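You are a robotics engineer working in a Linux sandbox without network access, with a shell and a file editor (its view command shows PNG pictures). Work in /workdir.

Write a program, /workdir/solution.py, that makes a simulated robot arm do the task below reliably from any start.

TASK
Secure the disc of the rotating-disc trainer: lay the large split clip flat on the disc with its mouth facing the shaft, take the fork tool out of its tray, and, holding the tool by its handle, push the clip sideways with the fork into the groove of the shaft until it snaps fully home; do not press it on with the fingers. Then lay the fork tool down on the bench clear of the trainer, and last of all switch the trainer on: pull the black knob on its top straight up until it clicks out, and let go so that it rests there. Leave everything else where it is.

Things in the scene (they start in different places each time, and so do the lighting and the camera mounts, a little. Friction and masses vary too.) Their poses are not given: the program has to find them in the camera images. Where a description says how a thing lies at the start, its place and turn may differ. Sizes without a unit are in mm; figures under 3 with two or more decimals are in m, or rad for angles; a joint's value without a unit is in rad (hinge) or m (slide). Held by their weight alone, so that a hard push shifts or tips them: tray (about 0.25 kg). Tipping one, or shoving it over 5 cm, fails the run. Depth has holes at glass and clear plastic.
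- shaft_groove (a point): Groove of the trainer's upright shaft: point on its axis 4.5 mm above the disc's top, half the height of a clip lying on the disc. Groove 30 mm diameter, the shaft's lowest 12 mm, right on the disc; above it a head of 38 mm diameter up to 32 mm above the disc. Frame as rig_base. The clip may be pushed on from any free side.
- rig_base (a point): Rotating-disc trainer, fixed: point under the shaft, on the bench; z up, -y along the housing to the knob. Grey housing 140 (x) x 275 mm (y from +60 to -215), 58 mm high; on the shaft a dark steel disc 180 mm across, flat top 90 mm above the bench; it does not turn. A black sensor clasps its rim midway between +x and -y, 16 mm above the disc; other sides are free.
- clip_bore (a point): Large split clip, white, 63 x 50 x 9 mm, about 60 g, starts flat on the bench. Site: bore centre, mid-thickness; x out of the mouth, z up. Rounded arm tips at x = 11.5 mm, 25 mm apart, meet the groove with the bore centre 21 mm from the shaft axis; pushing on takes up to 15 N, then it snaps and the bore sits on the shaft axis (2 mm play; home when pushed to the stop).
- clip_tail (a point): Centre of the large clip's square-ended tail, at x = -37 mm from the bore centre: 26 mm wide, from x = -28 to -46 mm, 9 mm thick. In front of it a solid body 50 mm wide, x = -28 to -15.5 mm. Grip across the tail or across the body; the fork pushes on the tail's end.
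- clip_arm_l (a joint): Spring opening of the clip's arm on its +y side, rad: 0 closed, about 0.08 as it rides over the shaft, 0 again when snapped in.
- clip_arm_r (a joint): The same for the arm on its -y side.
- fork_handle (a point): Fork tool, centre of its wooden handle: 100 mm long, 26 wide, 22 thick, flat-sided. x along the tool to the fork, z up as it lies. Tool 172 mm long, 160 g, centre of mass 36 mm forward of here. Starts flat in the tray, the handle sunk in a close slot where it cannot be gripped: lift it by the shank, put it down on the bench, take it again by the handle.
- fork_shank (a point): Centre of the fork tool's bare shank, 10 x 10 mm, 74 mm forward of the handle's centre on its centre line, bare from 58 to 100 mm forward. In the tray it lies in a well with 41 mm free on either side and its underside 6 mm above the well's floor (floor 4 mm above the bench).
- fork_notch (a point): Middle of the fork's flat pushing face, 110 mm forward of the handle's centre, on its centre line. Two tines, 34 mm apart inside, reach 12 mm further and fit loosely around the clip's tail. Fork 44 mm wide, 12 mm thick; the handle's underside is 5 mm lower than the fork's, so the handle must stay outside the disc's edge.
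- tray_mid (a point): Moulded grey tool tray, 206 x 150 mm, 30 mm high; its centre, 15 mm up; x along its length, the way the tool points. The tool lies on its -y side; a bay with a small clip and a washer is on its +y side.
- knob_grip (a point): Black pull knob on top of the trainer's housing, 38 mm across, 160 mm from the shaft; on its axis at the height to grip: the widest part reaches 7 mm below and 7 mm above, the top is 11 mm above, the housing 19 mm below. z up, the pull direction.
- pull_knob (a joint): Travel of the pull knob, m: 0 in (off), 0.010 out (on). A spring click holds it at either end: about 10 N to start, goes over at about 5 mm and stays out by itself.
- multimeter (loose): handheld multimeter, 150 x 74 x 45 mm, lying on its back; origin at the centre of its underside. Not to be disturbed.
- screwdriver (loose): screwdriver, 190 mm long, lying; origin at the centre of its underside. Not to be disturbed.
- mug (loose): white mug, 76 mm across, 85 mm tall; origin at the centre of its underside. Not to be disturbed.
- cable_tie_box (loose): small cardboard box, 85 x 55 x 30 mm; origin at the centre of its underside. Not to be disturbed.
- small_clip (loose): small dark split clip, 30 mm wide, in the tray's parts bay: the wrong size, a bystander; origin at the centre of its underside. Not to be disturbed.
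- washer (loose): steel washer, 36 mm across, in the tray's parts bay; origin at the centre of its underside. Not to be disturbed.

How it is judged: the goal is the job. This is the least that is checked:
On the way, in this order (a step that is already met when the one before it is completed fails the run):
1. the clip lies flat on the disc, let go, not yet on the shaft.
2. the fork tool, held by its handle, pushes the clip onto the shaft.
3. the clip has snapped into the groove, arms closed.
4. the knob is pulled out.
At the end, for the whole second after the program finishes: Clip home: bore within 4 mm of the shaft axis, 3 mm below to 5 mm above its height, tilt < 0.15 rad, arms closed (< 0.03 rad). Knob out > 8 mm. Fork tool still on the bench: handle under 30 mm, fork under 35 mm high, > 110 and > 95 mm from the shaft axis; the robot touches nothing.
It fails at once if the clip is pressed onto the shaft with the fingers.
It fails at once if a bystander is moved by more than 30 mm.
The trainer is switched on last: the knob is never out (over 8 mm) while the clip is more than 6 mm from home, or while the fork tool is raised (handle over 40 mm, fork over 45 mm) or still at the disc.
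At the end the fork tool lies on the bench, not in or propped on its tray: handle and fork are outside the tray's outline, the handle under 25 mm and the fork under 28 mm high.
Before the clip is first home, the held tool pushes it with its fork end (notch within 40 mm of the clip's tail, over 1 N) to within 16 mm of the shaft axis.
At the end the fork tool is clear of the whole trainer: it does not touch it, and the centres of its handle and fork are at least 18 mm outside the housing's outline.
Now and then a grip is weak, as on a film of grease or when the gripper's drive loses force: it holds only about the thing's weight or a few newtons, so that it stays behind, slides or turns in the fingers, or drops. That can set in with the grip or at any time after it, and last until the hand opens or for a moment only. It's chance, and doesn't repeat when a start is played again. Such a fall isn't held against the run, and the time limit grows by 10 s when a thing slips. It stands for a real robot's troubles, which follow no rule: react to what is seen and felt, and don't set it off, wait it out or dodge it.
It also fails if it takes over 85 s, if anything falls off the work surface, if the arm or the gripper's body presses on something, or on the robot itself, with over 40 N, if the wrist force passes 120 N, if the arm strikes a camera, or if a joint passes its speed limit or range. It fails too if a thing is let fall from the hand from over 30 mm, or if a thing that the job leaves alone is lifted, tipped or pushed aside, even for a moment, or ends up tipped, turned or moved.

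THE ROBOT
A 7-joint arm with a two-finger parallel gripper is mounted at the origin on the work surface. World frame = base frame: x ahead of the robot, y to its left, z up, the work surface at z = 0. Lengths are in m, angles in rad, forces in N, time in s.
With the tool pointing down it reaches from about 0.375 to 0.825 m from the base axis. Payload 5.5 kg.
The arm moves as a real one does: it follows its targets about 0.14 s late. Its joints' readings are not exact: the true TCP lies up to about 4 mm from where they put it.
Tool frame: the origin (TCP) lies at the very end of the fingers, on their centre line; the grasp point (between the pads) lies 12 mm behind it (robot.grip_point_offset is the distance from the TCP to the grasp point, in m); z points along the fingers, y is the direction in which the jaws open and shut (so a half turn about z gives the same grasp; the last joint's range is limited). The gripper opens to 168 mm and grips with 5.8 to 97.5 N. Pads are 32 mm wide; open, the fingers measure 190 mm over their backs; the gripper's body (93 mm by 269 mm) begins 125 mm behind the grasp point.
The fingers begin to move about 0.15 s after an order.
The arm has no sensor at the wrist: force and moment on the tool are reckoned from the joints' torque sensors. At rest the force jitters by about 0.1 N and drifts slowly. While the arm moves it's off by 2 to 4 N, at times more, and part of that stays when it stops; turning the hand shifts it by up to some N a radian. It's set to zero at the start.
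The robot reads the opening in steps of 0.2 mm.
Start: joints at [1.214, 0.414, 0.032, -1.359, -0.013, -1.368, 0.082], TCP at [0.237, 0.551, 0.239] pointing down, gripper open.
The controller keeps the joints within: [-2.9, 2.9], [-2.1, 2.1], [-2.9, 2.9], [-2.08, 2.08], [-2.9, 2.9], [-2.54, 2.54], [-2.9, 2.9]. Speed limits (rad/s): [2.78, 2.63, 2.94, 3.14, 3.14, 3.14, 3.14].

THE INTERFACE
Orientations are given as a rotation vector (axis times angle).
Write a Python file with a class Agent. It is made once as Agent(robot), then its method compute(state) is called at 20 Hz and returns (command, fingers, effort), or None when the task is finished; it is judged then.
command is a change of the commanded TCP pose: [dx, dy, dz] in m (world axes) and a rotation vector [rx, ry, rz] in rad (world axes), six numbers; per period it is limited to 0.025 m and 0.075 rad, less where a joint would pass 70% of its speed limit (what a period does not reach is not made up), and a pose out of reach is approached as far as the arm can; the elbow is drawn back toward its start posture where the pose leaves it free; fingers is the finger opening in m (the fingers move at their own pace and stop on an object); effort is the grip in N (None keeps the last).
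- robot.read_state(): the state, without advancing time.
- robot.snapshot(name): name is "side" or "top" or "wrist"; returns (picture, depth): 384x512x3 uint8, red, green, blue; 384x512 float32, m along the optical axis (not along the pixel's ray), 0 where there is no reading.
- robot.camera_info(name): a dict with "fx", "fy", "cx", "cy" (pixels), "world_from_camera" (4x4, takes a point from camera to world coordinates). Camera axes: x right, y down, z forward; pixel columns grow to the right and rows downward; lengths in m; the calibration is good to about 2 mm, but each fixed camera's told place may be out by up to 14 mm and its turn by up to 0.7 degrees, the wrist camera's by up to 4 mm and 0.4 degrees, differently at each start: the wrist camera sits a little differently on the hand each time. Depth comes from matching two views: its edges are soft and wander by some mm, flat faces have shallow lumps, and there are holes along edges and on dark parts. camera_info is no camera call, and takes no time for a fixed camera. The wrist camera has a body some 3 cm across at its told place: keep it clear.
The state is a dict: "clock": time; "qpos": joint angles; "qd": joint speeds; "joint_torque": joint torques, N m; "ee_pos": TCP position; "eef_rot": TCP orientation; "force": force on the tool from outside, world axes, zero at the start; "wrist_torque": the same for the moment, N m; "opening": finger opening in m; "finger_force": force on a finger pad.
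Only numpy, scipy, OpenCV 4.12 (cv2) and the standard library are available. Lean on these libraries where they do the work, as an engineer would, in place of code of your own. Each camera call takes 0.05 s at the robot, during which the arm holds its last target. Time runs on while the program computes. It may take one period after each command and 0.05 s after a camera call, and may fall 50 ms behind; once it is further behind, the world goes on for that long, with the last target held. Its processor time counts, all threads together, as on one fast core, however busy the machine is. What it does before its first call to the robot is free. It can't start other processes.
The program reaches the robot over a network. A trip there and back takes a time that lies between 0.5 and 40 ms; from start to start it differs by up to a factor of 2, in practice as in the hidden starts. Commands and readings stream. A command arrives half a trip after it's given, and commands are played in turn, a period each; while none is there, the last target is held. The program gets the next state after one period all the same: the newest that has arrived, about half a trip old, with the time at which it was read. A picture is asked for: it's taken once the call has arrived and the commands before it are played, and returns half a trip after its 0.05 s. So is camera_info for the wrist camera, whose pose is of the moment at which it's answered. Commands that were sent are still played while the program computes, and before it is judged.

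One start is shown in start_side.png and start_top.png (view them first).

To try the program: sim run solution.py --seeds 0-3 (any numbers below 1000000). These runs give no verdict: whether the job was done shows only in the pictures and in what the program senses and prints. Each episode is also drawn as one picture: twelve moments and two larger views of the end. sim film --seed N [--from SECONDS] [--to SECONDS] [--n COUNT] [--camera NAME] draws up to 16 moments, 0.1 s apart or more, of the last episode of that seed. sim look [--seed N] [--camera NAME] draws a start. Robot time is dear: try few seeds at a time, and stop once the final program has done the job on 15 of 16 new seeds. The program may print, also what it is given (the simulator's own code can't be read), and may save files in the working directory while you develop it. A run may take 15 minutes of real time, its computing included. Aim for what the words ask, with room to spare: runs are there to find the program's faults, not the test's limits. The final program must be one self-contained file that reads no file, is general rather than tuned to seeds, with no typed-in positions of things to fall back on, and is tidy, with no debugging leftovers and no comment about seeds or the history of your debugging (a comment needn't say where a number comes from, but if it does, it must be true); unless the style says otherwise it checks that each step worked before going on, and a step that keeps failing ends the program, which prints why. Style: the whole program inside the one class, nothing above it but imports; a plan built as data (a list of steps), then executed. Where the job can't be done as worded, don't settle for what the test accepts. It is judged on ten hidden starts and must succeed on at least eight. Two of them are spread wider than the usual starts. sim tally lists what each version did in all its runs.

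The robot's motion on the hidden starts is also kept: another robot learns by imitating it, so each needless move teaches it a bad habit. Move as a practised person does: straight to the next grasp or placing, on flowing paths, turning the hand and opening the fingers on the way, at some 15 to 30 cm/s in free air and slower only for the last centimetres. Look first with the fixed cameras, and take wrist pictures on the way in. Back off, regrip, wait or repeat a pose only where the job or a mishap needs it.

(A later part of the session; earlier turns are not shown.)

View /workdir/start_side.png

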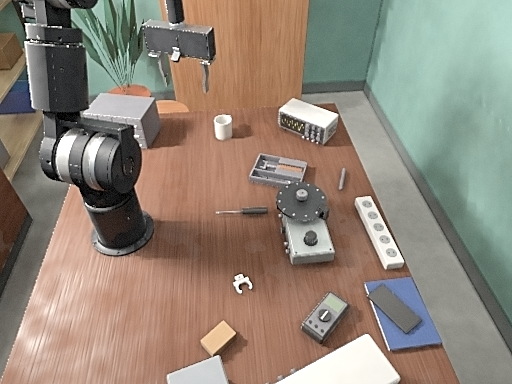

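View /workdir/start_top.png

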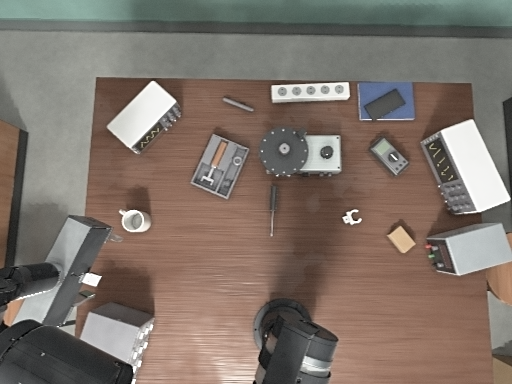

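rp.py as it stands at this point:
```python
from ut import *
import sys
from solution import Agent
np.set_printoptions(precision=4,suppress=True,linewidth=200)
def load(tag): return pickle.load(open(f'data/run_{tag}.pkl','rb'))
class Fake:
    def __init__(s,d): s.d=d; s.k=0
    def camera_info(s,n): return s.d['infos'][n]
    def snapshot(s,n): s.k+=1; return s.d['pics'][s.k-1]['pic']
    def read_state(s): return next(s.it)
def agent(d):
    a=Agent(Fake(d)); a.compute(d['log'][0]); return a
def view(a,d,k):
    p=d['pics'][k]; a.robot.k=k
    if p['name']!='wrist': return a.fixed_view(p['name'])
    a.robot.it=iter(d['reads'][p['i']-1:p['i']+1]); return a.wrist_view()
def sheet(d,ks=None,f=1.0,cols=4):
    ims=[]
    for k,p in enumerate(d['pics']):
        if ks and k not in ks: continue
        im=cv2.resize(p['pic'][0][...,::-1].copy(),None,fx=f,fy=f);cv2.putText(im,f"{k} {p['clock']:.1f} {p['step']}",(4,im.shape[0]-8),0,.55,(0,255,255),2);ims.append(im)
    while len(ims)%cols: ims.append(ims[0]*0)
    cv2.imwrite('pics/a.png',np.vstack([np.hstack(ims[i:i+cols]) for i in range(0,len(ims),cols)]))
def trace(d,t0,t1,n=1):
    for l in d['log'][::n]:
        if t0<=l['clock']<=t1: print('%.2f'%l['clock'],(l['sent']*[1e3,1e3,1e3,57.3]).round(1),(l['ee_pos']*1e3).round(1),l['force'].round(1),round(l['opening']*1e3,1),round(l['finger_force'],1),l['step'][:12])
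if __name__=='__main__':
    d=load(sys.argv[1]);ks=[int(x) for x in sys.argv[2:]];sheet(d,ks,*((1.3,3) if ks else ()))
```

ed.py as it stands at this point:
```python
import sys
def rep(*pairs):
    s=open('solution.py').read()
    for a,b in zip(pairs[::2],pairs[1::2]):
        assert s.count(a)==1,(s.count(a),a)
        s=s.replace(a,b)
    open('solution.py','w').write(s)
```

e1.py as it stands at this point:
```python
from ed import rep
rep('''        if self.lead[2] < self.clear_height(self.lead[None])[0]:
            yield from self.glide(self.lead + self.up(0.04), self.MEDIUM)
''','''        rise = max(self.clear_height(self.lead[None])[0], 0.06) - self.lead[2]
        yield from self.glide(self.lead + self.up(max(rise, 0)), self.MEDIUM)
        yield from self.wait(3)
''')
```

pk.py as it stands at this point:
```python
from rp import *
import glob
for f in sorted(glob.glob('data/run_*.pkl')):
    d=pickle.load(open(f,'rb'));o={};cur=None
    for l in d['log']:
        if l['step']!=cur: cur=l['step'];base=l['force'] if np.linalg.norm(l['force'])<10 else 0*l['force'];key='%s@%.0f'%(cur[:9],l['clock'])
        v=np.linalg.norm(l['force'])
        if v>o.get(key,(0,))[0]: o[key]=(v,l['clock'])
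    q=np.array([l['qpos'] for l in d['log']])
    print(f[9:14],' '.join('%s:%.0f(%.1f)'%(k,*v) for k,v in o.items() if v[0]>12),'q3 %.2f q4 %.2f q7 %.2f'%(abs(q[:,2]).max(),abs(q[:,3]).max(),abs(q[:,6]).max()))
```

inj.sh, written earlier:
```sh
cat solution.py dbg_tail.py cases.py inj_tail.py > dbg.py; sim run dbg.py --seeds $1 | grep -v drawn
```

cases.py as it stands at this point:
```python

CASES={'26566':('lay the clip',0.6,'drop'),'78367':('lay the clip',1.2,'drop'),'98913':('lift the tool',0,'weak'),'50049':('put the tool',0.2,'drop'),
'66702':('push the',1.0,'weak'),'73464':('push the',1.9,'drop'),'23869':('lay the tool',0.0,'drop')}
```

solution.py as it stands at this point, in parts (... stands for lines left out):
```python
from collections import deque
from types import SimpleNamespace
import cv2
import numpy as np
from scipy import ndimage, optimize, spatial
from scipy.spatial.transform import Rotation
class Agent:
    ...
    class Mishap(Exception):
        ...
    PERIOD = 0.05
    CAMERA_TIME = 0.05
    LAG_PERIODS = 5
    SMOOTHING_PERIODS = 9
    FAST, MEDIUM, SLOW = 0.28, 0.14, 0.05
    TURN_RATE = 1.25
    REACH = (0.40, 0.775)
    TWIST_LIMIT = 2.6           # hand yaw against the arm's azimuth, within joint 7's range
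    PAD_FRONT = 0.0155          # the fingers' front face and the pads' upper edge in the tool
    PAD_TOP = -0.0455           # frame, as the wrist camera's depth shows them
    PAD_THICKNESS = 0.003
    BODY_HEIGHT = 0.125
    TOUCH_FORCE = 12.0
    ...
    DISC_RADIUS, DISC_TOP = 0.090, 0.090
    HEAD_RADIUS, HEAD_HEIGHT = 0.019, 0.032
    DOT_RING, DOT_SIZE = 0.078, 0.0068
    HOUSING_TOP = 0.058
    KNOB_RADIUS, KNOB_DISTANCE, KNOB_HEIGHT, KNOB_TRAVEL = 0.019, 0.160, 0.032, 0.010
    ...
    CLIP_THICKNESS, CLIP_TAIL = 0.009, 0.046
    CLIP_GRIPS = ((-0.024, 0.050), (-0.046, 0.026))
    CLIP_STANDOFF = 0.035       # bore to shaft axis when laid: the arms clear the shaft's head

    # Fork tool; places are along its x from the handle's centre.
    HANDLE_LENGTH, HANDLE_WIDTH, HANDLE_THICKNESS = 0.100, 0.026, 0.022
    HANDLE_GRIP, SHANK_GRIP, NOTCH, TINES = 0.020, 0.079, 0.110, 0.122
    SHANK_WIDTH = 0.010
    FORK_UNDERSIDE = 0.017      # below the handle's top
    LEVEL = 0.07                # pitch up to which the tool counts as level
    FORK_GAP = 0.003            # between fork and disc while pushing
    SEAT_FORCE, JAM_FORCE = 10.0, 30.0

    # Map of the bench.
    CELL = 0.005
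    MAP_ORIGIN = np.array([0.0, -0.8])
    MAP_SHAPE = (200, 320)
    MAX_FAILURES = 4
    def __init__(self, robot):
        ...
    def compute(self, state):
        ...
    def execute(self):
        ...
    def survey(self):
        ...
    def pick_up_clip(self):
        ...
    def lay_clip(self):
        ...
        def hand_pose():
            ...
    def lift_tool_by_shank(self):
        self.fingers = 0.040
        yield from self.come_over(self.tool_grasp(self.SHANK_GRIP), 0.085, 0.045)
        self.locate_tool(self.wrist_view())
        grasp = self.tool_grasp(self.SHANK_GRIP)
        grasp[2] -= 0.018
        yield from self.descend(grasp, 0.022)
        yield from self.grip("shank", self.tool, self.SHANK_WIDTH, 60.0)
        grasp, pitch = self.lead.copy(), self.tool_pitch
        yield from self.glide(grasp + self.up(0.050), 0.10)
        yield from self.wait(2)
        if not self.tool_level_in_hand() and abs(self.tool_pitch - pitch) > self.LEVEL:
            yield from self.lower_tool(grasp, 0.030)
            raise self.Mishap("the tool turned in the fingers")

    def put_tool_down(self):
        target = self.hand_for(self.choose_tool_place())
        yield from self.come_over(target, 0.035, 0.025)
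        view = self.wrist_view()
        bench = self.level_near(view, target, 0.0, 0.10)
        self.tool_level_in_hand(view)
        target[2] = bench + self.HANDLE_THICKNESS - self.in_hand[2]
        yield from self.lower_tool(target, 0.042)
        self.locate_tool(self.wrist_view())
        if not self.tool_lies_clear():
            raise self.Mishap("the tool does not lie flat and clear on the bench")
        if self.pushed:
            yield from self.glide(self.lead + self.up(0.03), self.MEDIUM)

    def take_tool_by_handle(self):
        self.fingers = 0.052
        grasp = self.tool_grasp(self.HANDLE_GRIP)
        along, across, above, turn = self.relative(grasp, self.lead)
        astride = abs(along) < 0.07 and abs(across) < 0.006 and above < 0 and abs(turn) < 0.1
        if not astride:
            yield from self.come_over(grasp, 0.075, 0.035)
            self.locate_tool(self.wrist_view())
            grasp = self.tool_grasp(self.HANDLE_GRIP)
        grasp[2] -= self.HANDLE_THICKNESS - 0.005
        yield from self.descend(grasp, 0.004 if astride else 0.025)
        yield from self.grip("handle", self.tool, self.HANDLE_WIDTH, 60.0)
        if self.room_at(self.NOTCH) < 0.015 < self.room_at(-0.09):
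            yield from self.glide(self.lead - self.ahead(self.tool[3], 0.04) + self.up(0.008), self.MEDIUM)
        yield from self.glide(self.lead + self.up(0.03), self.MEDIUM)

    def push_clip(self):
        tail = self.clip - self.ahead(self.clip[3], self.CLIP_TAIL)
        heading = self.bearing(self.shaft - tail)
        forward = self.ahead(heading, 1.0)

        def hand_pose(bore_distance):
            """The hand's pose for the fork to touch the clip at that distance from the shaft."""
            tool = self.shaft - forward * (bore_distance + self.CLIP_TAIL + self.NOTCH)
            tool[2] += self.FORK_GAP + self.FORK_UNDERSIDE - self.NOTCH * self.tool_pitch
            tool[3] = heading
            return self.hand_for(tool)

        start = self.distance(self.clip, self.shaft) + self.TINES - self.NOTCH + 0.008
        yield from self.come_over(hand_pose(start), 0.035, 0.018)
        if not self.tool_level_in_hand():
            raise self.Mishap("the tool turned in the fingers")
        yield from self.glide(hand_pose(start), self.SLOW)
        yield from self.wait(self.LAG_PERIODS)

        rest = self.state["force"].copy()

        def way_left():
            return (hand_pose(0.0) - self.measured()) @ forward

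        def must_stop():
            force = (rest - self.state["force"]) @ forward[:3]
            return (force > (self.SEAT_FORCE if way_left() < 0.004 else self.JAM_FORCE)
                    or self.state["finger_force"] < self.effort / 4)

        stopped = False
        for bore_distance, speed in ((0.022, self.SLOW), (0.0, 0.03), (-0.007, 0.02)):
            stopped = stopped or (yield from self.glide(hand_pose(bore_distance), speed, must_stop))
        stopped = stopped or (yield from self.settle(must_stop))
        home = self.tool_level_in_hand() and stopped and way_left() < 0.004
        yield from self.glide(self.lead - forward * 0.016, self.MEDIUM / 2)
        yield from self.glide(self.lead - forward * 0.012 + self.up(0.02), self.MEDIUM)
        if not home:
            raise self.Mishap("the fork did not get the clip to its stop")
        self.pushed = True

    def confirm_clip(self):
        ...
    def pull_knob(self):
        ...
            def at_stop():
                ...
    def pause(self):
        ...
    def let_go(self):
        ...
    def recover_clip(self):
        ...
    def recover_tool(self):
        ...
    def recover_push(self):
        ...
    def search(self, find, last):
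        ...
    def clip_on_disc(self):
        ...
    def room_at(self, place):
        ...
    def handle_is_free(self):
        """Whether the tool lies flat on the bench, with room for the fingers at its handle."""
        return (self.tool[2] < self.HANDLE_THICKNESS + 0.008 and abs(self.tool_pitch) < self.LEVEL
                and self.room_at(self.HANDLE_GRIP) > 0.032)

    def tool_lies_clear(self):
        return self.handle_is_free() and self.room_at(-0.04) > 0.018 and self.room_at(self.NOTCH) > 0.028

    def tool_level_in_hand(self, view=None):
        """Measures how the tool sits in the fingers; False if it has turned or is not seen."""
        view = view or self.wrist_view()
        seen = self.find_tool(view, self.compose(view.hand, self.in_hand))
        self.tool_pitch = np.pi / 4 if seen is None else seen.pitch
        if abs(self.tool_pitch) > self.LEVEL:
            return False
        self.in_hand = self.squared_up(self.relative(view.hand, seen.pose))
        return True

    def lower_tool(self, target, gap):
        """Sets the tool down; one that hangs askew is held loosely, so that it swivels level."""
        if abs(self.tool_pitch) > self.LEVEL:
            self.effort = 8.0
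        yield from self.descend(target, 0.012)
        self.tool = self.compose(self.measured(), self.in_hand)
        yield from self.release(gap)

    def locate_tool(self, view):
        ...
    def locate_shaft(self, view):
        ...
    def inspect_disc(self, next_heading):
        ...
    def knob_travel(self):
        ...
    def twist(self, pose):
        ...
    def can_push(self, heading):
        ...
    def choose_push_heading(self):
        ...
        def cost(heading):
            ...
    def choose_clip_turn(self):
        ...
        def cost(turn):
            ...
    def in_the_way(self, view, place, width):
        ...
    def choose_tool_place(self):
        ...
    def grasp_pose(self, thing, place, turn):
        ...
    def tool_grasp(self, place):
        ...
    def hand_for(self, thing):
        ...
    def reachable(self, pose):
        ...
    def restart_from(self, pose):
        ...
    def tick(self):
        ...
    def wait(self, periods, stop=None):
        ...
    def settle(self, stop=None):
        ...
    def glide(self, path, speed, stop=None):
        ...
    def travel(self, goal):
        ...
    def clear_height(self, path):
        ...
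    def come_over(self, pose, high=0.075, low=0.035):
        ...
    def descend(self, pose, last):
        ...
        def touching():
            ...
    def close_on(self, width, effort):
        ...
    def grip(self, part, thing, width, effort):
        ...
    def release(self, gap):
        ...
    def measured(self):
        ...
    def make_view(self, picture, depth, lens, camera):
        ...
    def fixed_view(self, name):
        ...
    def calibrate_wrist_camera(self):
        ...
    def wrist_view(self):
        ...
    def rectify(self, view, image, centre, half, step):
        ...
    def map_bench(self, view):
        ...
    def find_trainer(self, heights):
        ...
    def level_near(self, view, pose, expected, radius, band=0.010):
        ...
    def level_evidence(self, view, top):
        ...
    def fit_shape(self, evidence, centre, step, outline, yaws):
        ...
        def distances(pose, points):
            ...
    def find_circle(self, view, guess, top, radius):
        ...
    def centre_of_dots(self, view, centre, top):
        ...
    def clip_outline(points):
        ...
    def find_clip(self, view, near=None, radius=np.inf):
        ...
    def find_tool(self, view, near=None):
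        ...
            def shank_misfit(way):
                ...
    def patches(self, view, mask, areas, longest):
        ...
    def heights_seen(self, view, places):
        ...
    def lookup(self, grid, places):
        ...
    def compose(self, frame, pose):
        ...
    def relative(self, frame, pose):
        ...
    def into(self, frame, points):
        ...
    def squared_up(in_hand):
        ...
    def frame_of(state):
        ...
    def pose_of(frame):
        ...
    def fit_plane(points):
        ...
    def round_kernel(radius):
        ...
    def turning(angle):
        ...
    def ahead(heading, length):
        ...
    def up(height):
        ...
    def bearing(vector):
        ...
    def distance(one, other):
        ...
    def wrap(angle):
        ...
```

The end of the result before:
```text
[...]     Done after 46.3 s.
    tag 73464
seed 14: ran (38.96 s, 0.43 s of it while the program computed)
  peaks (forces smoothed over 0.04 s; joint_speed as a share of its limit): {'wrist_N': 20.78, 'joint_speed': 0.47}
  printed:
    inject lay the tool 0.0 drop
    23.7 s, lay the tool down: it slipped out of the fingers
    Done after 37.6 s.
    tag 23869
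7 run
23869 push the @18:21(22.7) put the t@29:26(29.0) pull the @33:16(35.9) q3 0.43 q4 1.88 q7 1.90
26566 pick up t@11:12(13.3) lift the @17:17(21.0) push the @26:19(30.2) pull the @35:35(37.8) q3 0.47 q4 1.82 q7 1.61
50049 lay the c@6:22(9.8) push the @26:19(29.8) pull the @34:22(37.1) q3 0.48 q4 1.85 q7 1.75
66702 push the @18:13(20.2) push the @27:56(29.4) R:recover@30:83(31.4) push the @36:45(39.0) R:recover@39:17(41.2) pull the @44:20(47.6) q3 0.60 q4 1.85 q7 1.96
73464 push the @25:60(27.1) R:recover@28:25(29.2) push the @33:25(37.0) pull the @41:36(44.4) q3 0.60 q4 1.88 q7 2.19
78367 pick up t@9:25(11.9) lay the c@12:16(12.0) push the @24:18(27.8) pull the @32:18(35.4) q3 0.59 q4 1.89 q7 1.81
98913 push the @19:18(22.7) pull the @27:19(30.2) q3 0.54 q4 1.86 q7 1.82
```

```bash
cd /workdir; sed -n '/>> push/,$p' data/run_66702.txt | cut -c1-130; echo;  sed -n '/>> push/,$p' data/run_73464.txt | cut -c1-130; python3 -c "
from rp import *
d=load('66702');trace(d,20,21.5,2);print();trace(d,28.6,32,2);sheet(d,list(range(9,29)),.8,5)"
```

View /workdir/pics/a.png

```text
18.18 >> push the clip home
19.13 tool [0.6477 0.2567 0.1412 4.485 ] -0.0650 in hand [ 0.0188 -0.0004  0.0155  3.1369]
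21.43 >> R:recover_push
22.63 tool [0.6514 0.2793 0.027  4.7679] 0.0626 in hand [ 0.1074 -0.0035 -0.0751 -2.919 ]
23.68 shaft [0.6083 0.0464] 0.0887
23.68 clip [0.6129 0.0812 0.0971 4.5234] 0.0137 0.9485 rel shaft [ 0.0351  0.002  -0.0084  1.7598]
23.68 >> take the tool by its handle
24.92 tool [0.6515 0.2764 0.0274 4.76  ] 0.0637 in hand [ 0.0251 -0.0024 -0.0717 -3.1405]
26.77 gripped 0.0217 [0.0202 0.     0.0157 3.1416] err [-0.0009 -0.0002  0.      0.0002]
27.02 >> push the clip home
27.86 tool [0.6492 0.2616 0.14   4.5821] 0.0575 in hand [ 0.0212 -0.0003  0.0159  3.1329]
29.36 tool [0.6409 0.2425 0.1024 4.5459] 0.0369 in hand [ 0.0216 -0.0006  0.0162  3.1383]
29.81 >> R:recover_push
30.66 tool [0.6665 0.2972 0.0629 4.5474] -0.0077 in hand [ 0.0232 -0.0007  0.017   3.1396]
31.80 tool [0.6736 0.3026 0.0274 4.5514] 0.0634 in hand [ 0.0224 -0.001   0.0166 -3.1403]
32.94 tool [0.6734 0.3027 0.0275 4.5462] 0.0645 in hand [ 0.023  -0.0009 -0.0333  3.1389]
32.94 >> take the tool by its handle
33.53 tool [0.6726 0.3021 0.0262 4.5469] 0.0651 in hand [ 0.0182  0.0014 -0.0623  3.141 ]
35.38 gripped 0.0217 [ 0.0196  0.      0.0151 -3.1416] err [ 0.0003  0.0003  0.0006 -0.0001]
35.63 >> push the clip home
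36.48 tool [0.6499 0.264  0.1397 4.5468] 0.0618 in hand [ 0.0203 -0.0005  0.0164  3.1381]
38.93 tool [0.6356 0.2122 0.0979 4.5518] 0.2639 in hand [ 0.0188 -0.0005  0.0132 -3.1414]
39.38 >> R:recover_push
40.48 tool [0.667  0.2943 0.0762 4.5497] 0.2813 in hand [ 0.0186 -0.0004  0.0129  3.1401]
41.72 tool [0.672  0.3001 0.0275 4.5459] 0.0641 in hand [ 0.0189 -0.0006  0.0196  3.1361]
42.91 tool [0.6719 0.3    0.0275 4.5482] 0.0633 in hand [ 0.019  -0.0008 -0.0331  3.1386]
44.36 shaft [0.6083 0.0457] 0.0889
44.36 clip [0.6085 0.0456 0.0976 4.5429] 0.0188 0.9361 rel shaft [-0.0001 -0.0002 -0.0087  1.7403]
44.36 >> pull the knob
45.54 knob [ 0.6025 -0.1126  0.0897  1.4092] 0.0005
49.48 knob [ 0.6033 -0.1124  0.1008  1.4092] 0.0105

18.43 >> push the clip home
19.37 tool [0.5875 0.2445 0.1418 4.9232] -0.0004 in hand [ 0.0185 -0.0002  0.0163  3.1332]
20.65 tool [0.5796 0.2318 0.1001 4.9726] 0.0436 in hand [ 0.0194 -0.0009  0.0078  3.1233]
21.05 >> R:recover_push
22.28 tool [0.6155 0.2612 0.0207 5.0213] -0.0021 in hand [ 0.0136 -0.0422 -0.0888 -3.1097]
22.28 >> take the tool by its handle
22.92 tool [0.6144 0.2607 0.0206 5.0212] -0.0028 in hand [ 0.0175 -0.0066 -0.0713 -3.1345]
24.72 gripped 0.0257 [0.0199 0.     0.0167 3.1416] err [-0.0005 -0.0001  0.0003  0.0001]
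24.97 >> push the clip home
25.85 tool [0.5895 0.2453 0.1406 5.0021] -0.0068 in hand [ 0.02   -0.0001  0.0168 -3.135 ]
27.09 tool [0.5792 0.2379 0.1082 4.9821] -0.0664 in hand [ 0.0204 -0.0003  0.0156  3.1342]
27.54 >> R:recover_push
28.38 tool [0.6334 0.2844 0.0608 4.9868] -0.0608 in hand [ 0.0201 -0.0003  0.0155  3.1356]
29.66 tool [0.6436 0.2876 0.0206 4.9843] -0.0046 in hand [ 0.0212 -0.      0.0132  3.1369]
30.84 tool [0.6435 0.2877 0.0206 4.9911] -0.0036 in hand [ 0.021  -0.0006 -0.0399 -3.1408]
30.84 >> take the tool by its handle
31.43 tool [0.6433 0.2874 0.0198 4.9985] -0.0021 in hand [ 0.0195  0.0017 -0.0626 -3.1338]
33.23 gripped 0.0257 [0.0199 0.     0.0164 3.1416] err [0.0003 0.0002 0.0007 0.0001]
33.48 >> push the clip home
34.41 tool [0.5889 0.245  0.1423 4.9803] -0.0039 in hand [ 0.0198 -0.0002  0.0172  3.1344]
36.99 tool [0.5938 0.1864 0.1091 4.979 ] -0.0089 in hand [ 0.0201 -0.0004  0.0172  3.1353]
37.44 >> lay the tool down
38.42 tool [0.6397 0.2814 0.0677 4.9785] -0.0049 in hand [ 0.02   -0.0003  0.0171  3.134 ]
39.86 tool [0.644  0.287  0.0206 4.9797] -0.0043 in hand [ 0.0204 -0.0004  0.0156  3.135 ]
40.11 >> see that the clip is home
41.49 shaft [0.6364 0.0378] 0.0888
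41.49 clip [0.636  0.0373 0.0975 4.9694] 0.0094 0.9405 rel shaft [-0.0003  0.0005 -0.0087  1.3138]
41.49 >> pull the knob
42.34 knob [ 0.6344 -0.1196  0.0901  1.8438] 0.0003
46.27 knob [ 0.6346 -0.1207  0.1006  1.8438] 0.0104
20.08 [637.1 216.9 100.3  80.4] [639.1 230.9  98.7] [ 1.7 11.1  1.4] 26.1 60.0 push the cli
20.18 [636.2 212.1 100.3  80.4] [637.6 227.8  97.9] [ 2.4 11.5  1. ] 26.1 60.0 push the cli
20.28 [635.4 207.4 100.3  80.4] [636.3 224.3  97.9] [ 2.4 11.3  0.6] 26.1 60.0 push the cli
20.38 [634.7 203.1 100.3  80.4] [635.5 219.9  98.2] [ 2.  11.4  1.4] 26.1 60.0 push the cli
20.48 [634.1 199.6 100.3  80.4] [634.8 215.1  98.3] [ 2.2 11.2  0. ] 26.1 60.0 push the cli
20.58 [633.6 196.7 100.3  80.4] [634.1 210.6  98.3] [ 1.3 12.1  0. ] 26.1 60.0 push the cli
20.68 [633.1 193.8 100.3  80.4] [633.4 206.9  98.3] [ 0.9 11.  -0.3] 26.1 60.0 push the cli
20.78 [632.7 190.9 100.3  80.4] [632.9 203.8  98.3] [ 1.9 10.8  0.4] 25.9 60.0 push the cli
20.88 [632.2 188.  100.3  80.4] [632.4 200.9  98.2] [ 0.9 10.5  0.2] 25.9 60.0 push the cli
20.98 [631.7 185.1 100.3  80.4] [631.9 198.   98.2] [ 0.7 10.5  0.6] 25.9 60.0 push the cli
21.08 [631.2 182.3 100.3  80.4] [631.4 195.1  98.2] [ 0.9 10.2 -0.1] 25.9 60.0 push the cli
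21.18 [630.8 179.9 100.3  80.4] [630.9 192.2  98.2] [ 1.1 10.7  0.3] 25.9 60.0 push the cli
21.28 [630.5 177.8 100.3  80.4] [630.4 189.4  98.2] [ 1.2 10.8  0.7] 25.7 60.0 push the cli
21.38 [630.1 175.9 100.3  80.4] [630.  186.9  98.2] [-0.9  8.3  0.3] 24.4 60.0 push the cli
21.48 [629.9 174.6 100.3  80.4] [629.2 182.   98.1] [-1.6 -0.4  0.2] 3.3 0.0 R:recover_pu

28.66 [638.8 230.7  86.5  80.6] [638.7 235.1  87.7] [-0.1  0.  -0.6] 21.7 60.0 push the cli
28.76 [638.1 226.7  86.5  80.6] [638.5 235.   86.9] [-0.3 -0.  -0.7] 21.7 60.0 push the cli
28.86 [637.4 222.1  86.5  80.6] [637.9 234.   85.6] [-0.1 10.9  0.4] 21.7 60.0 push the cli
28.96 [636.6 217.4  86.5  80.6] [637.8 231.7  84.4] [ 2.   0.1 -2.4] 21.7 60.0 push the cli
29.06 [635.8 212.7  86.5  80.6] [635.6 225.1  83.8] [-1.6  0.  -2.4] 21.7 60.0 push the cli
29.16 [635.1 208.1  86.5  80.6] [636.5 221.7  84.7] [-0.8 19.9 -5.3] 21.7 60.0 push the cli
29.26 [636.3 217.5  86.   80.6] [636.9 221.3  85.9] [-0.8 36.2 -3.5] 21.7 60.0 push the cli
29.46 [636.5 218.5  86.   80.6] [636.9 220.8  87. ] [-0.1 55.  -3.9] 21.7 60.0 push the cli
29.56 [637.  221.6  86.   80.6] [637.9 220.6  87.4] [-0.6 29.2 -6.9] 21.7 60.0 push the cli
29.66 [637.9 226.9  86.6  80.6] [638.3 220.4  87.3] [-1.  19.1 -8.6] 21.7 60.0 push the cli
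29.76 [638.9 233.1  89.7  80.6] [638.5 220.5  86.9] [ -1.4   9.4 -11.1] 21.7 60.0 push the cli
29.86 [639.9 238.9  97.2  80.6] [638.7 220.6  87.2] [ -1.3  -2.2 -13.7] 21.7 60.0 R:recover_pu
29.96 [641.6 244.2 105.6  80.6] [639.3 225.5  89.7] [ -1.5  -3.  -12.5] 21.7 60.0 R:recover_pu
30.06 [645.5 250.6 104.5  80.6] [640.4 234.4  96.1] [-0.9  0.1 -2.6] 21.7 60.0 R:recover_pu
30.16 [652.1 259.1  89.2  80.6] [643.  242.8 104.2] [-1.8  0.4 -1.1] 21.7 60.0 R:recover_pu
30.26 [659.6 268.5  66.8  80.6] [647.9 250.2 107. ] [-2.  -0.3  0.9] 21.7 60.0 R:recover_pu
30.36 [665.1 275.5  48.8  80.6] [651.6 257.   96. ] [-2.5 -0.7  1.4] 21.7 60.0 R:recover_pu
30.46 [667.7 278.6  39.1  80.6] [656.9 265.4  74. ] [-1.8  0.5 -1. ] 21.7 60.0 R:recover_pu
30.56 [668.1 279.2  35.   80.6] [660.6 272.4  52.5] [-1.7  0.2 -2.4] 21.7 60.0 R:recover_pu
30.76 [668.1 279.2  31.   80.6] [665.4 277.9  35.8] [-2.2  0.1 -2. ] 21.7 60.0 R:recover_pu
30.86 [668.1 279.2  24.9  80.6] [667.8 278.8  36. ] [-1.8  0.5 -1.2] 21.7 60.0 R:recover_pu
30.96 [668.1 279.2  17.5  80.6] [670.6 280.2  35.5] [-1.9  0.6 -0.9] 21.7 60.0 R:recover_pu
31.06 [668.1 279.2  11.2  80.6] [672.  281.   31.1] [-0.6  0.2  0.3] 21.7 60.0 R:recover_pu
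31.16 [668.1 279.2   6.8  80.6] [670.1 280.5  22.1] [-0.7 -1.  -1.9] 21.7 60.0 R:recover_pu
31.26 [668.6 280.1  11.9  80.7] [668.8 280.4  14. ] [-1.2  2.  12. ] 21.7 60.0 R:recover_pu
31.36 [668.6 280.1  11.9  80.7] [669.  280.7  11.1] [-12.8   2.7  82.2] 21.7 60.1 R:recover_pu
31.46 [668.6 280.1  11.9  80.7] [669.3 280.8  11.1] [-4.7 -2.  18.1] 22.0 6.9 R:recover_pu
31.56 [668.6 280.1  11.9  80.7] [669.1 280.8  10.8] [-0.8  0.3  1.4] 36.9 0.0 R:recover_pu
31.66 [668.6 280.1  11.9  80.7] [669.1 280.8  10.8] [-2.  -0.2 -0.1] 57.1 0.0 R:recover_pu
31.85 [668.6 280.1  12.6  80.7] [668.5 280.4  10.8] [-1.9 -0.4 -0.2] 63.6 0.0 R:recover_pu
31.95 [668.6 280.1  16.9  80.7] [668.1 280.2  10.8] [-1.2 -0.7  0.9] 63.6 0.0 R:recover_pu
```

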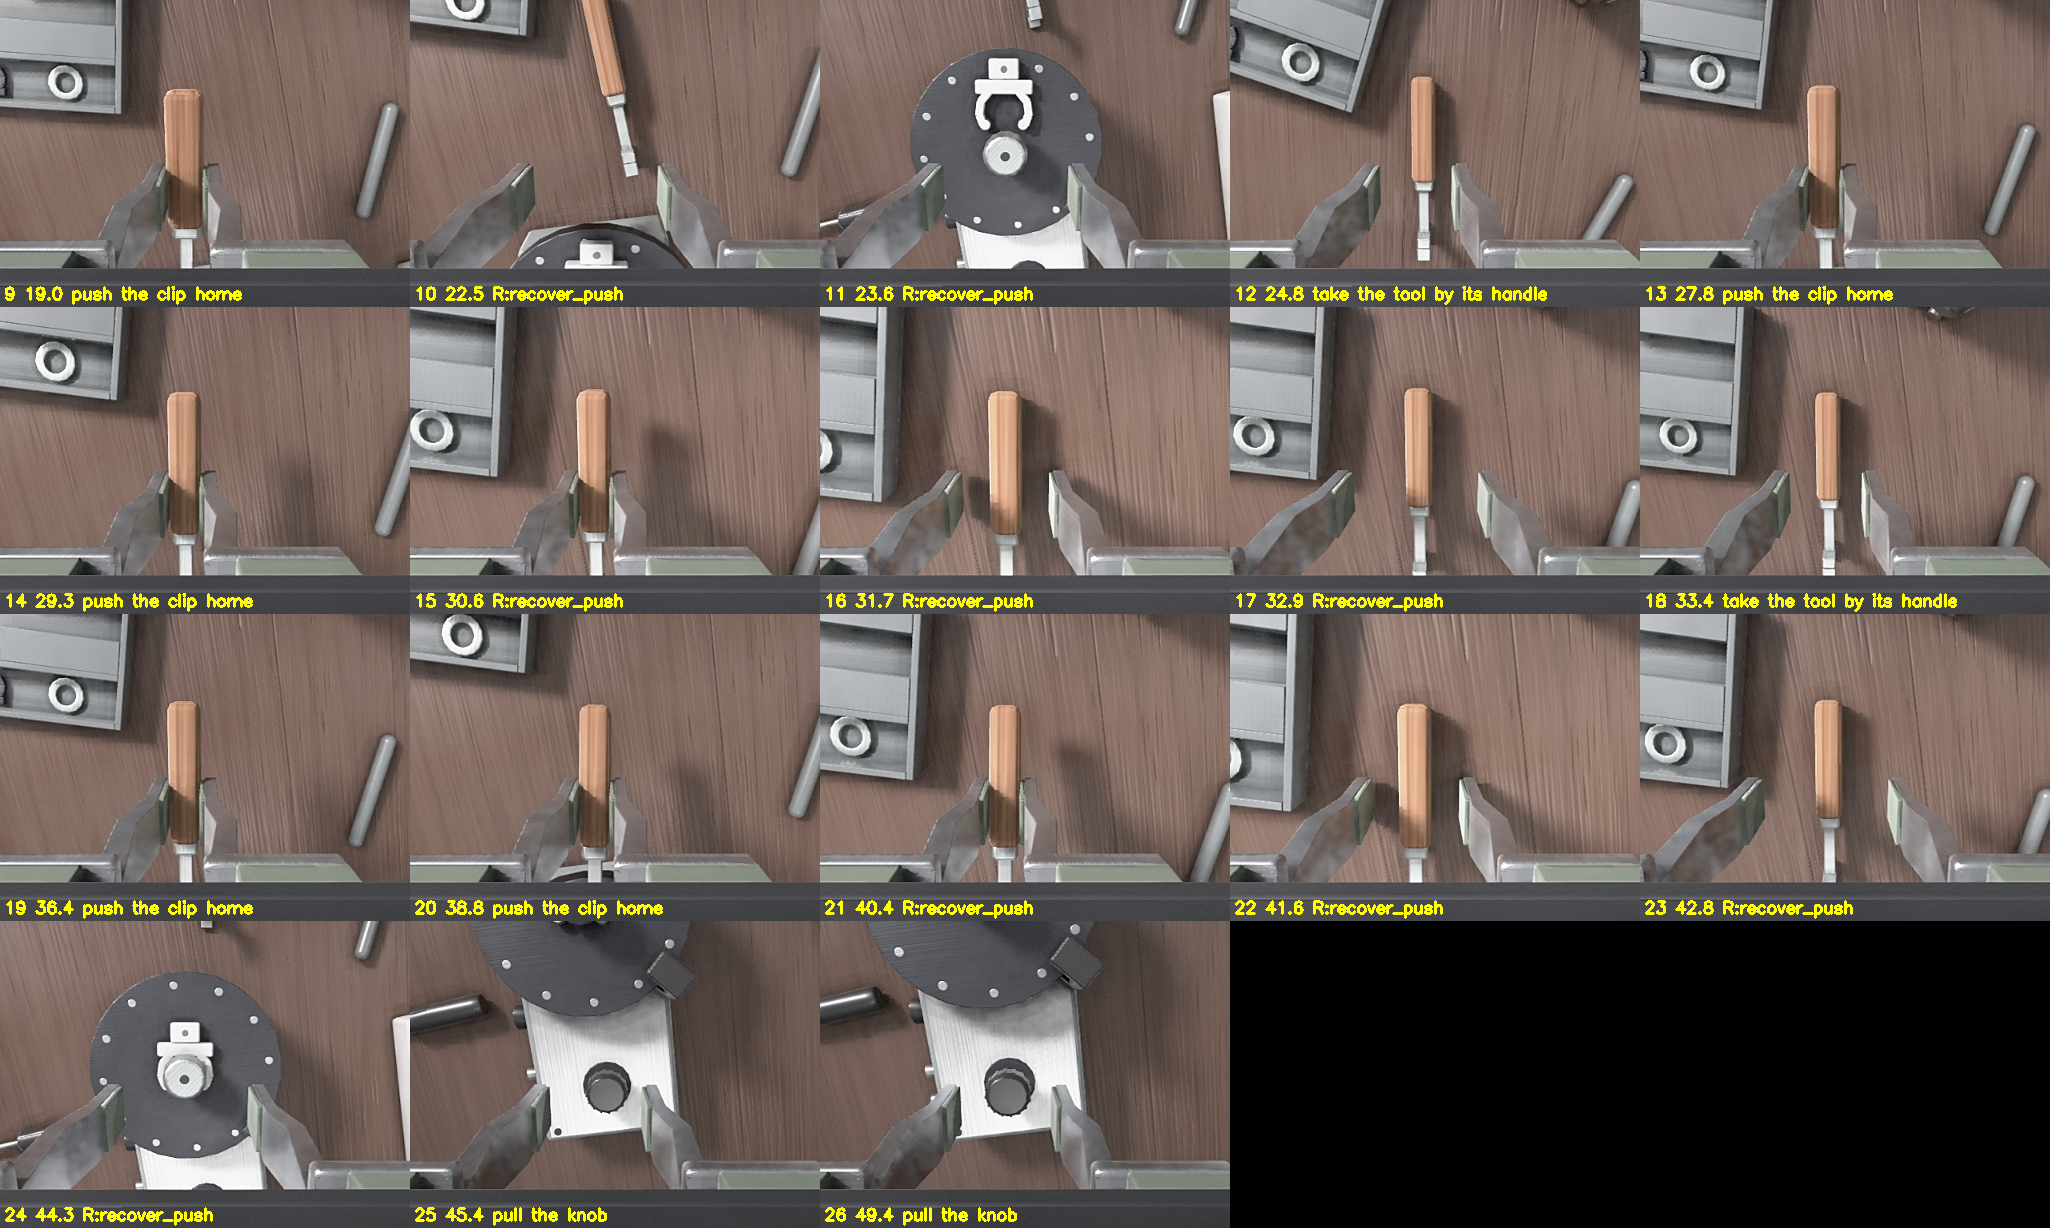

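```bash
cd /workdir; python3 -c "
from rp import *
import glob
d=load('73464');trace(d,25.7,27.4)
for f in glob.glob('old/run_*.pkl'):
    L=[l for l in pickle.load(open(f,'rb'))['log'] if l['step'].startswith('push')]
    F=np.array([l['force'] for l in L]);p=np.array([l['ee_pos'] for l in L]);i=np.flatnonzero(abs(p[:,2]-.0925)<.004)
    if not len(i): continue
    i=i[-1]-np.arange(60)[::-1];y=L[i[-1]]['sent'][3];print(f[-9:-4],np.int_((F[i]-F[i[5]])@[np.cos(y),np.sin(y),0])[5:].tolist(), 'lat',np.abs((F[i]-F[i[5]])@[-np.sin(y),np.cos(y),0]).max().round())
"
```

```text
25.72 [583.7 220.3 119.9 105.7] [604.5 232.1 118.7] [1.1 0.1 0.3] 25.7 59.9 push the cli
25.77 [583.5 220.2 117.6 105.7] [598.8 228.4 123. ] [ 1.6 -0.8  0.5] 25.7 59.9 push the cli
25.90 [583.5 220.2 115.2 105.7] [585.4 220.8 124.1] [ 0.2 -0.3 -1.5] 25.7 59.9 push the cli
25.95 [583.5 220.2 112.7 105.7] [583.9 220.4 122.6] [ 0.1 -0.5 -2.7] 25.7 59.9 push the cli
26.00 [583.5 220.2 110.2 105.7] [584.  220.8 121.5] [ 1.2  0.2 -1.4] 25.7 59.9 push the cli
26.05 [583.5 220.2 107.8 105.7] [584.5 221.2 120.2] [ 1.2 -0.4 -0.5] 25.7 59.9 push the cli
26.10 [583.5 220.2 105.3 105.7] [584.7 221.3 118.2] [ 1.2 -0.4 -1.1] 25.7 59.9 push the cli
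26.15 [583.5 220.2 102.7 105.7] [584.5 221.1 115.5] [ 1.1 -0.6 -1. ] 25.7 59.9 push the cli
26.20 [583.5 220.2 100.3 105.7] [584.2 220.8 112.4] [ 0.9 -0.1  0. ] 25.7 59.9 push the cli
26.25 [583.6 220.2  98.  105.7] [583.9 220.5 109.4] [ 1.8 -0.3 -1.4] 25.9 33.7 push the cli
26.30 [583.6 220.2  96.  105.7] [583.6 220.3 106.4] [ 0.7 -1.6 -0.2] 25.9 16.3 push the cli
26.35 [583.6 220.1  94.5 105.7] [583.5 220.3 103.7] [ 0.5 -1.7 -1.2] 25.7 60.0 push the cli
26.40 [583.6 220.1  93.5 105.7] [583.5 220.3 101.2] [ 1.  -0.2 -0.7] 25.7 60.0 push the cli
26.45 [583.6 220.1  92.9 105.7] [583.5 220.3  99. ] [ 1.1  0.1 -0.7] 25.7 60.0 push the cli
26.50 [583.6 219.9  92.7 105.7] [583.4 220.3  97. ] [ 2.3 -0.  -0.6] 25.7 60.0 push the cli
26.55 [583.8 219.4  92.7 105.7] [583.4 220.3  95.5] [ 1.3 -1.3 -1.1] 25.7 60.0 push the cli
26.60 [584.  218.4  92.7 105.7] [583.4 220.3  94.4] [ 1.  -1.  -1.6] 25.7 60.0 push the cli
26.65 [584.5 216.9  92.7 105.7] [583.5 220.2  93.7] [ 0.4 -1.3 -1.1] 25.7 60.0 push the cli
26.70 [585.  215.   92.7 105.7] [583.6 220.1  93.4] [ 0.5 -0.7 -1.1] 25.7 60.0 push the cli
26.75 [585.6 212.8  92.7 105.7] [583.7 220.   93.3] [ 0.2 -0.9 -0.7] 25.7 60.0 push the cli
26.80 [586.3 210.5  92.7 105.7] [583.8 219.9  93.3] [ 0.1 -0.9 -0.8] 25.7 60.0 push the cli
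26.85 [587.  208.   92.7 105.7] [583.9 219.5  93.2] [-0.1  0.9 -1. ] 25.7 60.0 push the cli
26.90 [587.6 205.6  92.7 105.7] [584.1 218.6  93.1] [-0.9  7.2  0.6] 25.7 60.0 push the cli
26.95 [588.3 203.2  92.7 105.7] [584.2 218.4  92.9] [-4.6 18.1  3.5] 25.7 60.0 push the cli
27.00 [585.4 214.5  92.7 105.9] [584.4 218.2  92.7] [-8.9 29.9  7. ] 25.7 60.0 push the cli
27.14 [585.3 214.8  92.7 105.9] [584.7 218.   92.3] [-17.   55.2  15.1] 25.7 60.0 push the cli
27.19 [585.1 215.5  92.7 105.9] [584.8 218.   92.3] [-15.2  52.   13.7] 25.7 60.0 push the cli
27.24 [584.8 216.7  92.7 105.9] [584.7 218.2  92.3] [-7.5 31.1  8.5] 25.7 60.0 push the cli
27.29 [584.3 218.6  92.7 105.9] [584.7 218.4  92.4] [-4.9 21.2  3.1] 25.7 60.0 push the cli
27.34 [583.6 221.   92.8 105.9] [584.8 218.5  92.5] [-3.4 12.2 -1. ] 25.7 60.0 push the cli
27.39 [582.8 223.8  93.2 105.9] [584.8 218.7  92.6] [-0.8  6.  -1.9] 25.7 60.0 push the cli
66702 [0, 0, -1, -1, -1, -1, -1, -1, 0, -1, -1, -1, -1, 0, 0, 0, 0, 0, 0, 0, 0, 0, 0, -1, 0, 0, 0, 0, -1, 1, 7, 9, 10, 12, 12, 13, 11, 8, 4, 0, -1, -1, 0, 0, 4, 6, 8, 15, 16, 16, 14, 10, 5, -1, -2] lat 2.0
66235 [0, 0, 0, 0, -1, -1, -1, 0, 0, 0, 0, 0, 0, 0, 0, 0, 0, 0, 0, 0, 0, 0, 0, 0, 0, 0, 0, 0, 0, 0, 1, 7, 10, 12, 13, 13, 12, 10, 7, 2, 0, 0, 0, 0, 0, 8, 10, 17, 18, 18, 16, 12, 7, 0, -2] lat 3.0
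50049 [0, 1, 0, 0, 0, 0, 0, 0, 0, 0, 0, 0, 0, 0, 1, 0, 0, 0, 0, 0, 0, 0, 0, 0, 0, 0, 0, 0, 0, 0, 8, 10, 12, 14, 15, 15, 13, 10, 6, 1, 0, 0, 0, 0, 2, 6, 10, 17, 19, 19, 16, 14, 8, 0, -1] lat 2.0
73464 [0, 0, -1, 0, -1, 0, -1, -2, -1, -1, -1, -1, 0, 0, -1, -1, -1, -1, 0, 0, 0, -1, -1, 0, 0, -1, -2, -1, 0, -1, 7, 9, 11, 13, 15, 15, 15, 13, 9, 4, 0, -1, -1, -1, 2, 6, 10, 16, 17, 17, 15, 12, 6, -1, -2] lat 3.0
87935 [0, 0, 0, 0, 0, 0, 0, 0, 0, 0, 0, 0, 0, 0, 0, 0, 0, 0, 0, 0, 0, 0, 0, 0, 0, 0, 0, 1, 0, 0, 0, 9, 11, 12, 14, 15, 16, 16, 12, 8, 2, 0, 0, 0, 0, 7, 10, 18, 19, 19, 18, 15, 10, 2, 0] lat 2.0
98913 [0, 0, -1, 0, -1, 0, 0, 0, 0, 0, 0, 0, 0, 0, 0, 0, -1, 0, 0, 0, 0, 0, 1, 0, 0, 0, 0, 0, 0, 6, 8, 10, 12, 14, 14, 14, 13, 9, 4, 0, 0, 0, 0, 0, 6, 8, 10, 16, 17, 17, 16, 12, 6, 0, -1] lat 2.0
44473 [0, 1, 0, 0, 0, 0, 0, 0, 0, 1, 0, 0, 0, 0, 0, 0, 0, 0, 0, 0, 0, 1, 1, 1, 1, 0, 0, 0, 0, 1, 0, 8, 10, 12, 14, 14, 16, 15, 13, 9, 4, 0, 0, 0, 0, 8, 11, 17, 17, 17, 17, 12, 6, 1, 0] lat 3.0
78367 [0, 0, 0, -1, 0, 0, 0, -1, -1, -1, 0, 0, 0, 0, 0, 0, 0, 0, 0, 0, 0, 0, 0, 0, 0, 0, 0, 0, 0, 0, 8, 10, 12, 13, 16, 16, 16, 14, 12, 7, 2, 0, 0, 0, 1, 6, 9, 16, 16, 16, 16, 13, 8, 0, -1] lat 2.0
26566 [0, 0, 0, 0, -1, -1, 0, -1, 0, 0, 0, 0, 0, 0, 0, 0, 0, 0, 0, 0, 0, 0, -1, 0, 0, 0, 0, 0, 0, 0, 0, 9, 11, 13, 14, 16, 16, 15, 15, 10, 4, 0, -1, 0, 0, 7, 10, 16, 17, 17, 17, 14, 7, 0, -1] lat 2.0
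23869 [0, 0, -1, -1, -1, -1, -1, 0, 0, 0, 0, 0, 0, 0, 0, 0, 0, 0, 0, 0, 0, 0, 0, 0, 0, 0, -1, 0, 0, 0, 7, 9, 10, 11, 13, 14, 13, 11, 7, 2, 0, 0, -1, 0, 5, 6, 10, 18, 19, 20, 14, 9, 4, 0, -2] lat 2.0
56432 [0, 0, 0, 0, -1, -1, -1, -1, -1, 0, 0, 0, 0, 0, 0, -1, -1, 0, 0, 0, 0, 0, 0, 0, 0, 0, 0, 0, 0, 7, 9, 11, 14, 15, 17, 16, 14, 11, 7, 2, 0, 0, 0, 0, 6, 8, 11, 18, 19, 19, 17, 13, 9, 2, 0] lat 2.0
32868 [0, 0, 0, 0, 0, 0, 0, 0, 0, 0, 0, 0, 0, 0, 0, 0, 0, 1, 0, 0, 0, 1, 0, 1, 1, 0, 0, 0, 0, 0, 7, 10, 12, 13, 15, 15, 14, 10, 8, 2, 0, 0, 0, 0, 7, 8, 11, 18, 19, 19, 17, 14, 9, 0, -1] lat 5.0
15520 [0, 0, -1, -1, -1, 0, 0, 0, 0, -1, -1, 0, 0, 0, -1, 0, 0, 0, 0, 0, 0, 0, -1, 0, 0, 0, 0, 0, 0, 0, 8, 10, 12, 12, 14, 14, 12, 10, 7, 0, 0, -1, 0, 0, 6, 9, 11, 18, 18, 18, 15, 10, 5, -1, -2] lat 2.0
```

```bash
cd /workdir; cat > e1.py <<'E'
from ed import rep
rep('''        forward = self.ahead(heading, 1.0)

''','''        forward = self.ahead(heading, 1.0)
        face, underside = self.FORK_ON_EDGE if self.tool_on_edge() else self.FORK_FLAT

''',
"self.CLIP_TAIL + self.NOTCH)\n","self.CLIP_TAIL + face)\n",
"self.FORK_GAP + self.FORK_UNDERSIDE - self.NOTCH * self.tool_pitch","self.FORK_GAP + underside - face * self.tool_pitch",
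'''        start = self.distance(self.clip, self.shaft) + self.TINES - self.NOTCH + 0.008
        yield from self.come_over(hand_pose(start), 0.035, 0.018)
        if not self.tool_level_in_hand():
            raise self.Mishap("the tool turned in the fingers")
        yield from self.glide(hand_pose(start), self.SLOW)
        yield from self.wait(self.LAG_PERIODS)

        rest = self.state["force"].copy()

        def way_left():
            return (hand_pose(0.0) - self.measured()) @ forward

        def must_stop():
            force = (rest - self.state["force"]) @ forward[:3]
            return (force > (self.SEAT_FORCE if way_left() < 0.004 else self.JAM_FORCE)
                    or self.state["finger_force"] < self.effort / 4)
''','''        def check_tool():
            if not self.tool_level_in_hand():
                raise self.Mishap("the tool turned in the fingers")

        def way_left():
            return (hand_pose(0.0) - self.measured()) @ forward

        def must_stop():
            """Only the clip's arms riding over the shaft may resist hard, and only its stop ends the push."""
            force, way = (rest - self.state["force"]) @ forward[:3], way_left()
            return (force > (self.JAM_FORCE if 0.004 < way < 0.028 else self.SEAT_FORCE)
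                    or way < -0.003 or self.state["finger_force"] < self.effort / 4)

        # The tines come down just behind the tail, inside the disc's rim, so they cannot catch on it.
        start = self.distance(self.clip, self.shaft) + self.TINES - face + 0.003
        yield from self.come_over(hand_pose(start), 0.035, 0.022)
        check_tool()
        yield from self.descend(hand_pose(start), 0.015)
        check_tool()
        yield from self.glide(hand_pose(start), self.SLOW)
        rest = self.state["force"].copy()
''',
'''    FORK_UNDERSIDE = 0.017      # below the handle's top
    LEVEL = 0.07 ''','''    FORK_FLAT = (NOTCH, 0.017)      # the face that pushes, and its lower edge below the handle's top
    FORK_ON_EDGE = (TINES, 0.035)   # the same for a tool that fell on its side and pushes with a tine
    HEIGHT_ON_EDGE = 0.0275
    LEVEL = 0.09 ''',
"        target[2] = bench + self.HANDLE_THICKNESS - self.in_hand[2]\n",
"        target[2] = bench + (self.HEIGHT_ON_EDGE if self.tool_on_edge() else self.HANDLE_THICKNESS) - self.in_hand[2]\n",
"self.tool[2] < self.HANDLE_THICKNESS + 0.008 and","self.tool[2] < self.HEIGHT_ON_EDGE + 0.004 and",
'''    def tool_level_in_hand(''','''    def tool_on_edge(self):
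        return self.held == "handle" and self.grip_width < (self.HANDLE_WIDTH + self.HANDLE_THICKNESS) / 2

    def tool_level_in_hand(''',
"        if abs(self.tool_pitch) > self.LEVEL:\n            self.effort = 8.0","        if abs(self.tool_pitch) > 0.025:\n            self.effort = 10.0",
"self.SHANK_WIDTH, 60.0","self.SHANK_WIDTH, 45.0","self.HANDLE_WIDTH, 60.0","self.HANDLE_WIDTH, 55.0",
"and abs(self.tool_pitch - pitch) > self.LEVEL:","and abs(self.tool_pitch - pitch) > self.LEVEL / 2:")
E
python3 e1.py
cat > cases.py <<'E'

CASES={'26566':('lay the clip',0.9,'drop'),'78367':('lay the clip',1.55,'drop'),'98913':('push the',0.75,'drop'),'50049':('put the tool',0.0,'drop'),
'66702':('push the',2.2,'weak'),'73464':('push the',1.4,'drop'),'23869':('pull the',0.0,'weak'),'66235':('push the',3.2,'drop')}
E
mv data/run_* old/; sh inj.sh 6,8-14; python3 pk.py
```

```text
seed 6: ran (46.74 s, 0.38 s of it while the program computed)
  peaks (forces smoothed over 0.04 s; joint_speed as a share of its limit): {'wrist_N': 26.37, 'joint_speed': 0.44}
  printed:
    14.0 s, lift the tool by its shank: it slipped out of the fingers
    inject push the 3.2 drop
    27.0 s, push the clip home: it slipped out of the fingers
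    Done after 45.4 s.
    tag 66235
seed 8: ran (41.97 s, 1.27 s of it while the program computed)
  peaks (forces smoothed over 0.04 s; joint_speed as a share of its limit): {'wrist_N': 36.58, 'joint_speed': 0.5}
  printed:
    inject lay the clip 0.9 drop
    8.0 s, lay the clip on the disc: it slipped out of the fingers
    Done after 40.6 s.
    tag 26566
seed 9: ran (39.77 s, 0.54 s of it while the program computed)
  peaks (forces smoothed over 0.04 s; joint_speed as a share of its limit): {'wrist_N': 17.18, 'joint_speed': 0.48}
  printed:
    inject lay the clip 1.55 drop
    8.2 s, lay the clip on the disc: it slipped out of the fingers
    Done after 38.4 s.
    tag 78367
seed 10: ran (38.04 s, 0.82 s of it while the program computed)
  peaks (forces smoothed over 0.04 s; joint_speed as a share of its limit): {'wrist_N': 19.84, 'joint_speed': 0.37}
  printed:
    inject push the 0.75 drop
    19.2 s, push the clip home: it slipped out of the fingers
    Done after 36.6 s.
    tag 98913
seed 11: ran (39.83 s, 0.41 s of it while the program computed)
  peaks (forces smoothed over 0.04 s; joint_speed as a share of its limit): {'wrist_N': 33.64, 'joint_speed': 0.51}
  printed:
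    inject put the tool 0.0 drop
    15.3 s, put the tool on the bench: it slipped out of the fingers
    Done after 38.5 s.
    tag 50049
seed 12: ran (45.51 s, 0.71 s of it while the program computed)
  peaks (forces smoothed over 0.04 s; joint_speed as a share of its limit): {'wrist_N': 20.65, 'joint_speed': 0.49}
  printed:
    inject push the 2.2 weak
    22.5 s, push the clip home: the fork did not get the clip to its stop
    Done after 44.1 s.
    tag 66702
seed 13: ran (49.45 s, 0.72 s of it while the program computed)
  peaks (forces smoothed over 0.04 s; joint_speed as a share of its limit): {'wrist_N': 37.28, 'joint_speed': 0.43}
  printed:
    inject push the 1.4 drop
    20.5 s, push the clip home: it slipped out of the fingers
    27.0 s, push the clip home: the tool turned in the fingers
    Done after 48.0 s.
    tag 73464
seed 14: ran (33.89 s, 0.6 s of it while the program computed)
  peaks (forces smoothed over 0.04 s; joint_speed as a share of its limit): {'wrist_N': 19.57, 'joint_speed': 0.47}
  printed:
    inject pull the 0.0 weak
    Done after 32.5 s.
    tag 23869
8 run
23869 push the @18:21(23.1) pull the @28:16(30.8) q3 0.43 q4 1.88 q7 1.89
26566 pick up t@11:22(14.2) lift the @18:14(21.6) push the @27:19(31.2) pull the @36:36(38.7) q3 0.47 q4 1.82 q7 1.60
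50049 lay the c@6:20(9.7) push the @25:18(29.3) pull the @34:34(36.7) q3 0.48 q4 1.85 q7 1.76
66235 pick up t@0:17(5.8) lay the c@6:17(5.8) push the @33:26(36.3) pull the @41:29(43.6) q3 0.50 q4 1.92 q7 1.85
66702 push the @31:16(34.7) pull the @39:22(42.3) q3 0.60 q4 1.85 q7 1.94
73464 push the @26:12(26.6) R:recover@27:20(28.8) push the @35:26(38.9) pull the @43:37(46.2) q3 0.60 q4 1.88 q7 2.19
78367 push the @25:18(29.0) pull the @33:17(36.5) q3 0.59 q4 1.90 q7 2.65
98913 push the @23:18(27.3) pull the @32:21(34.8) q3 0.54 q4 1.86 q7 1.82
```

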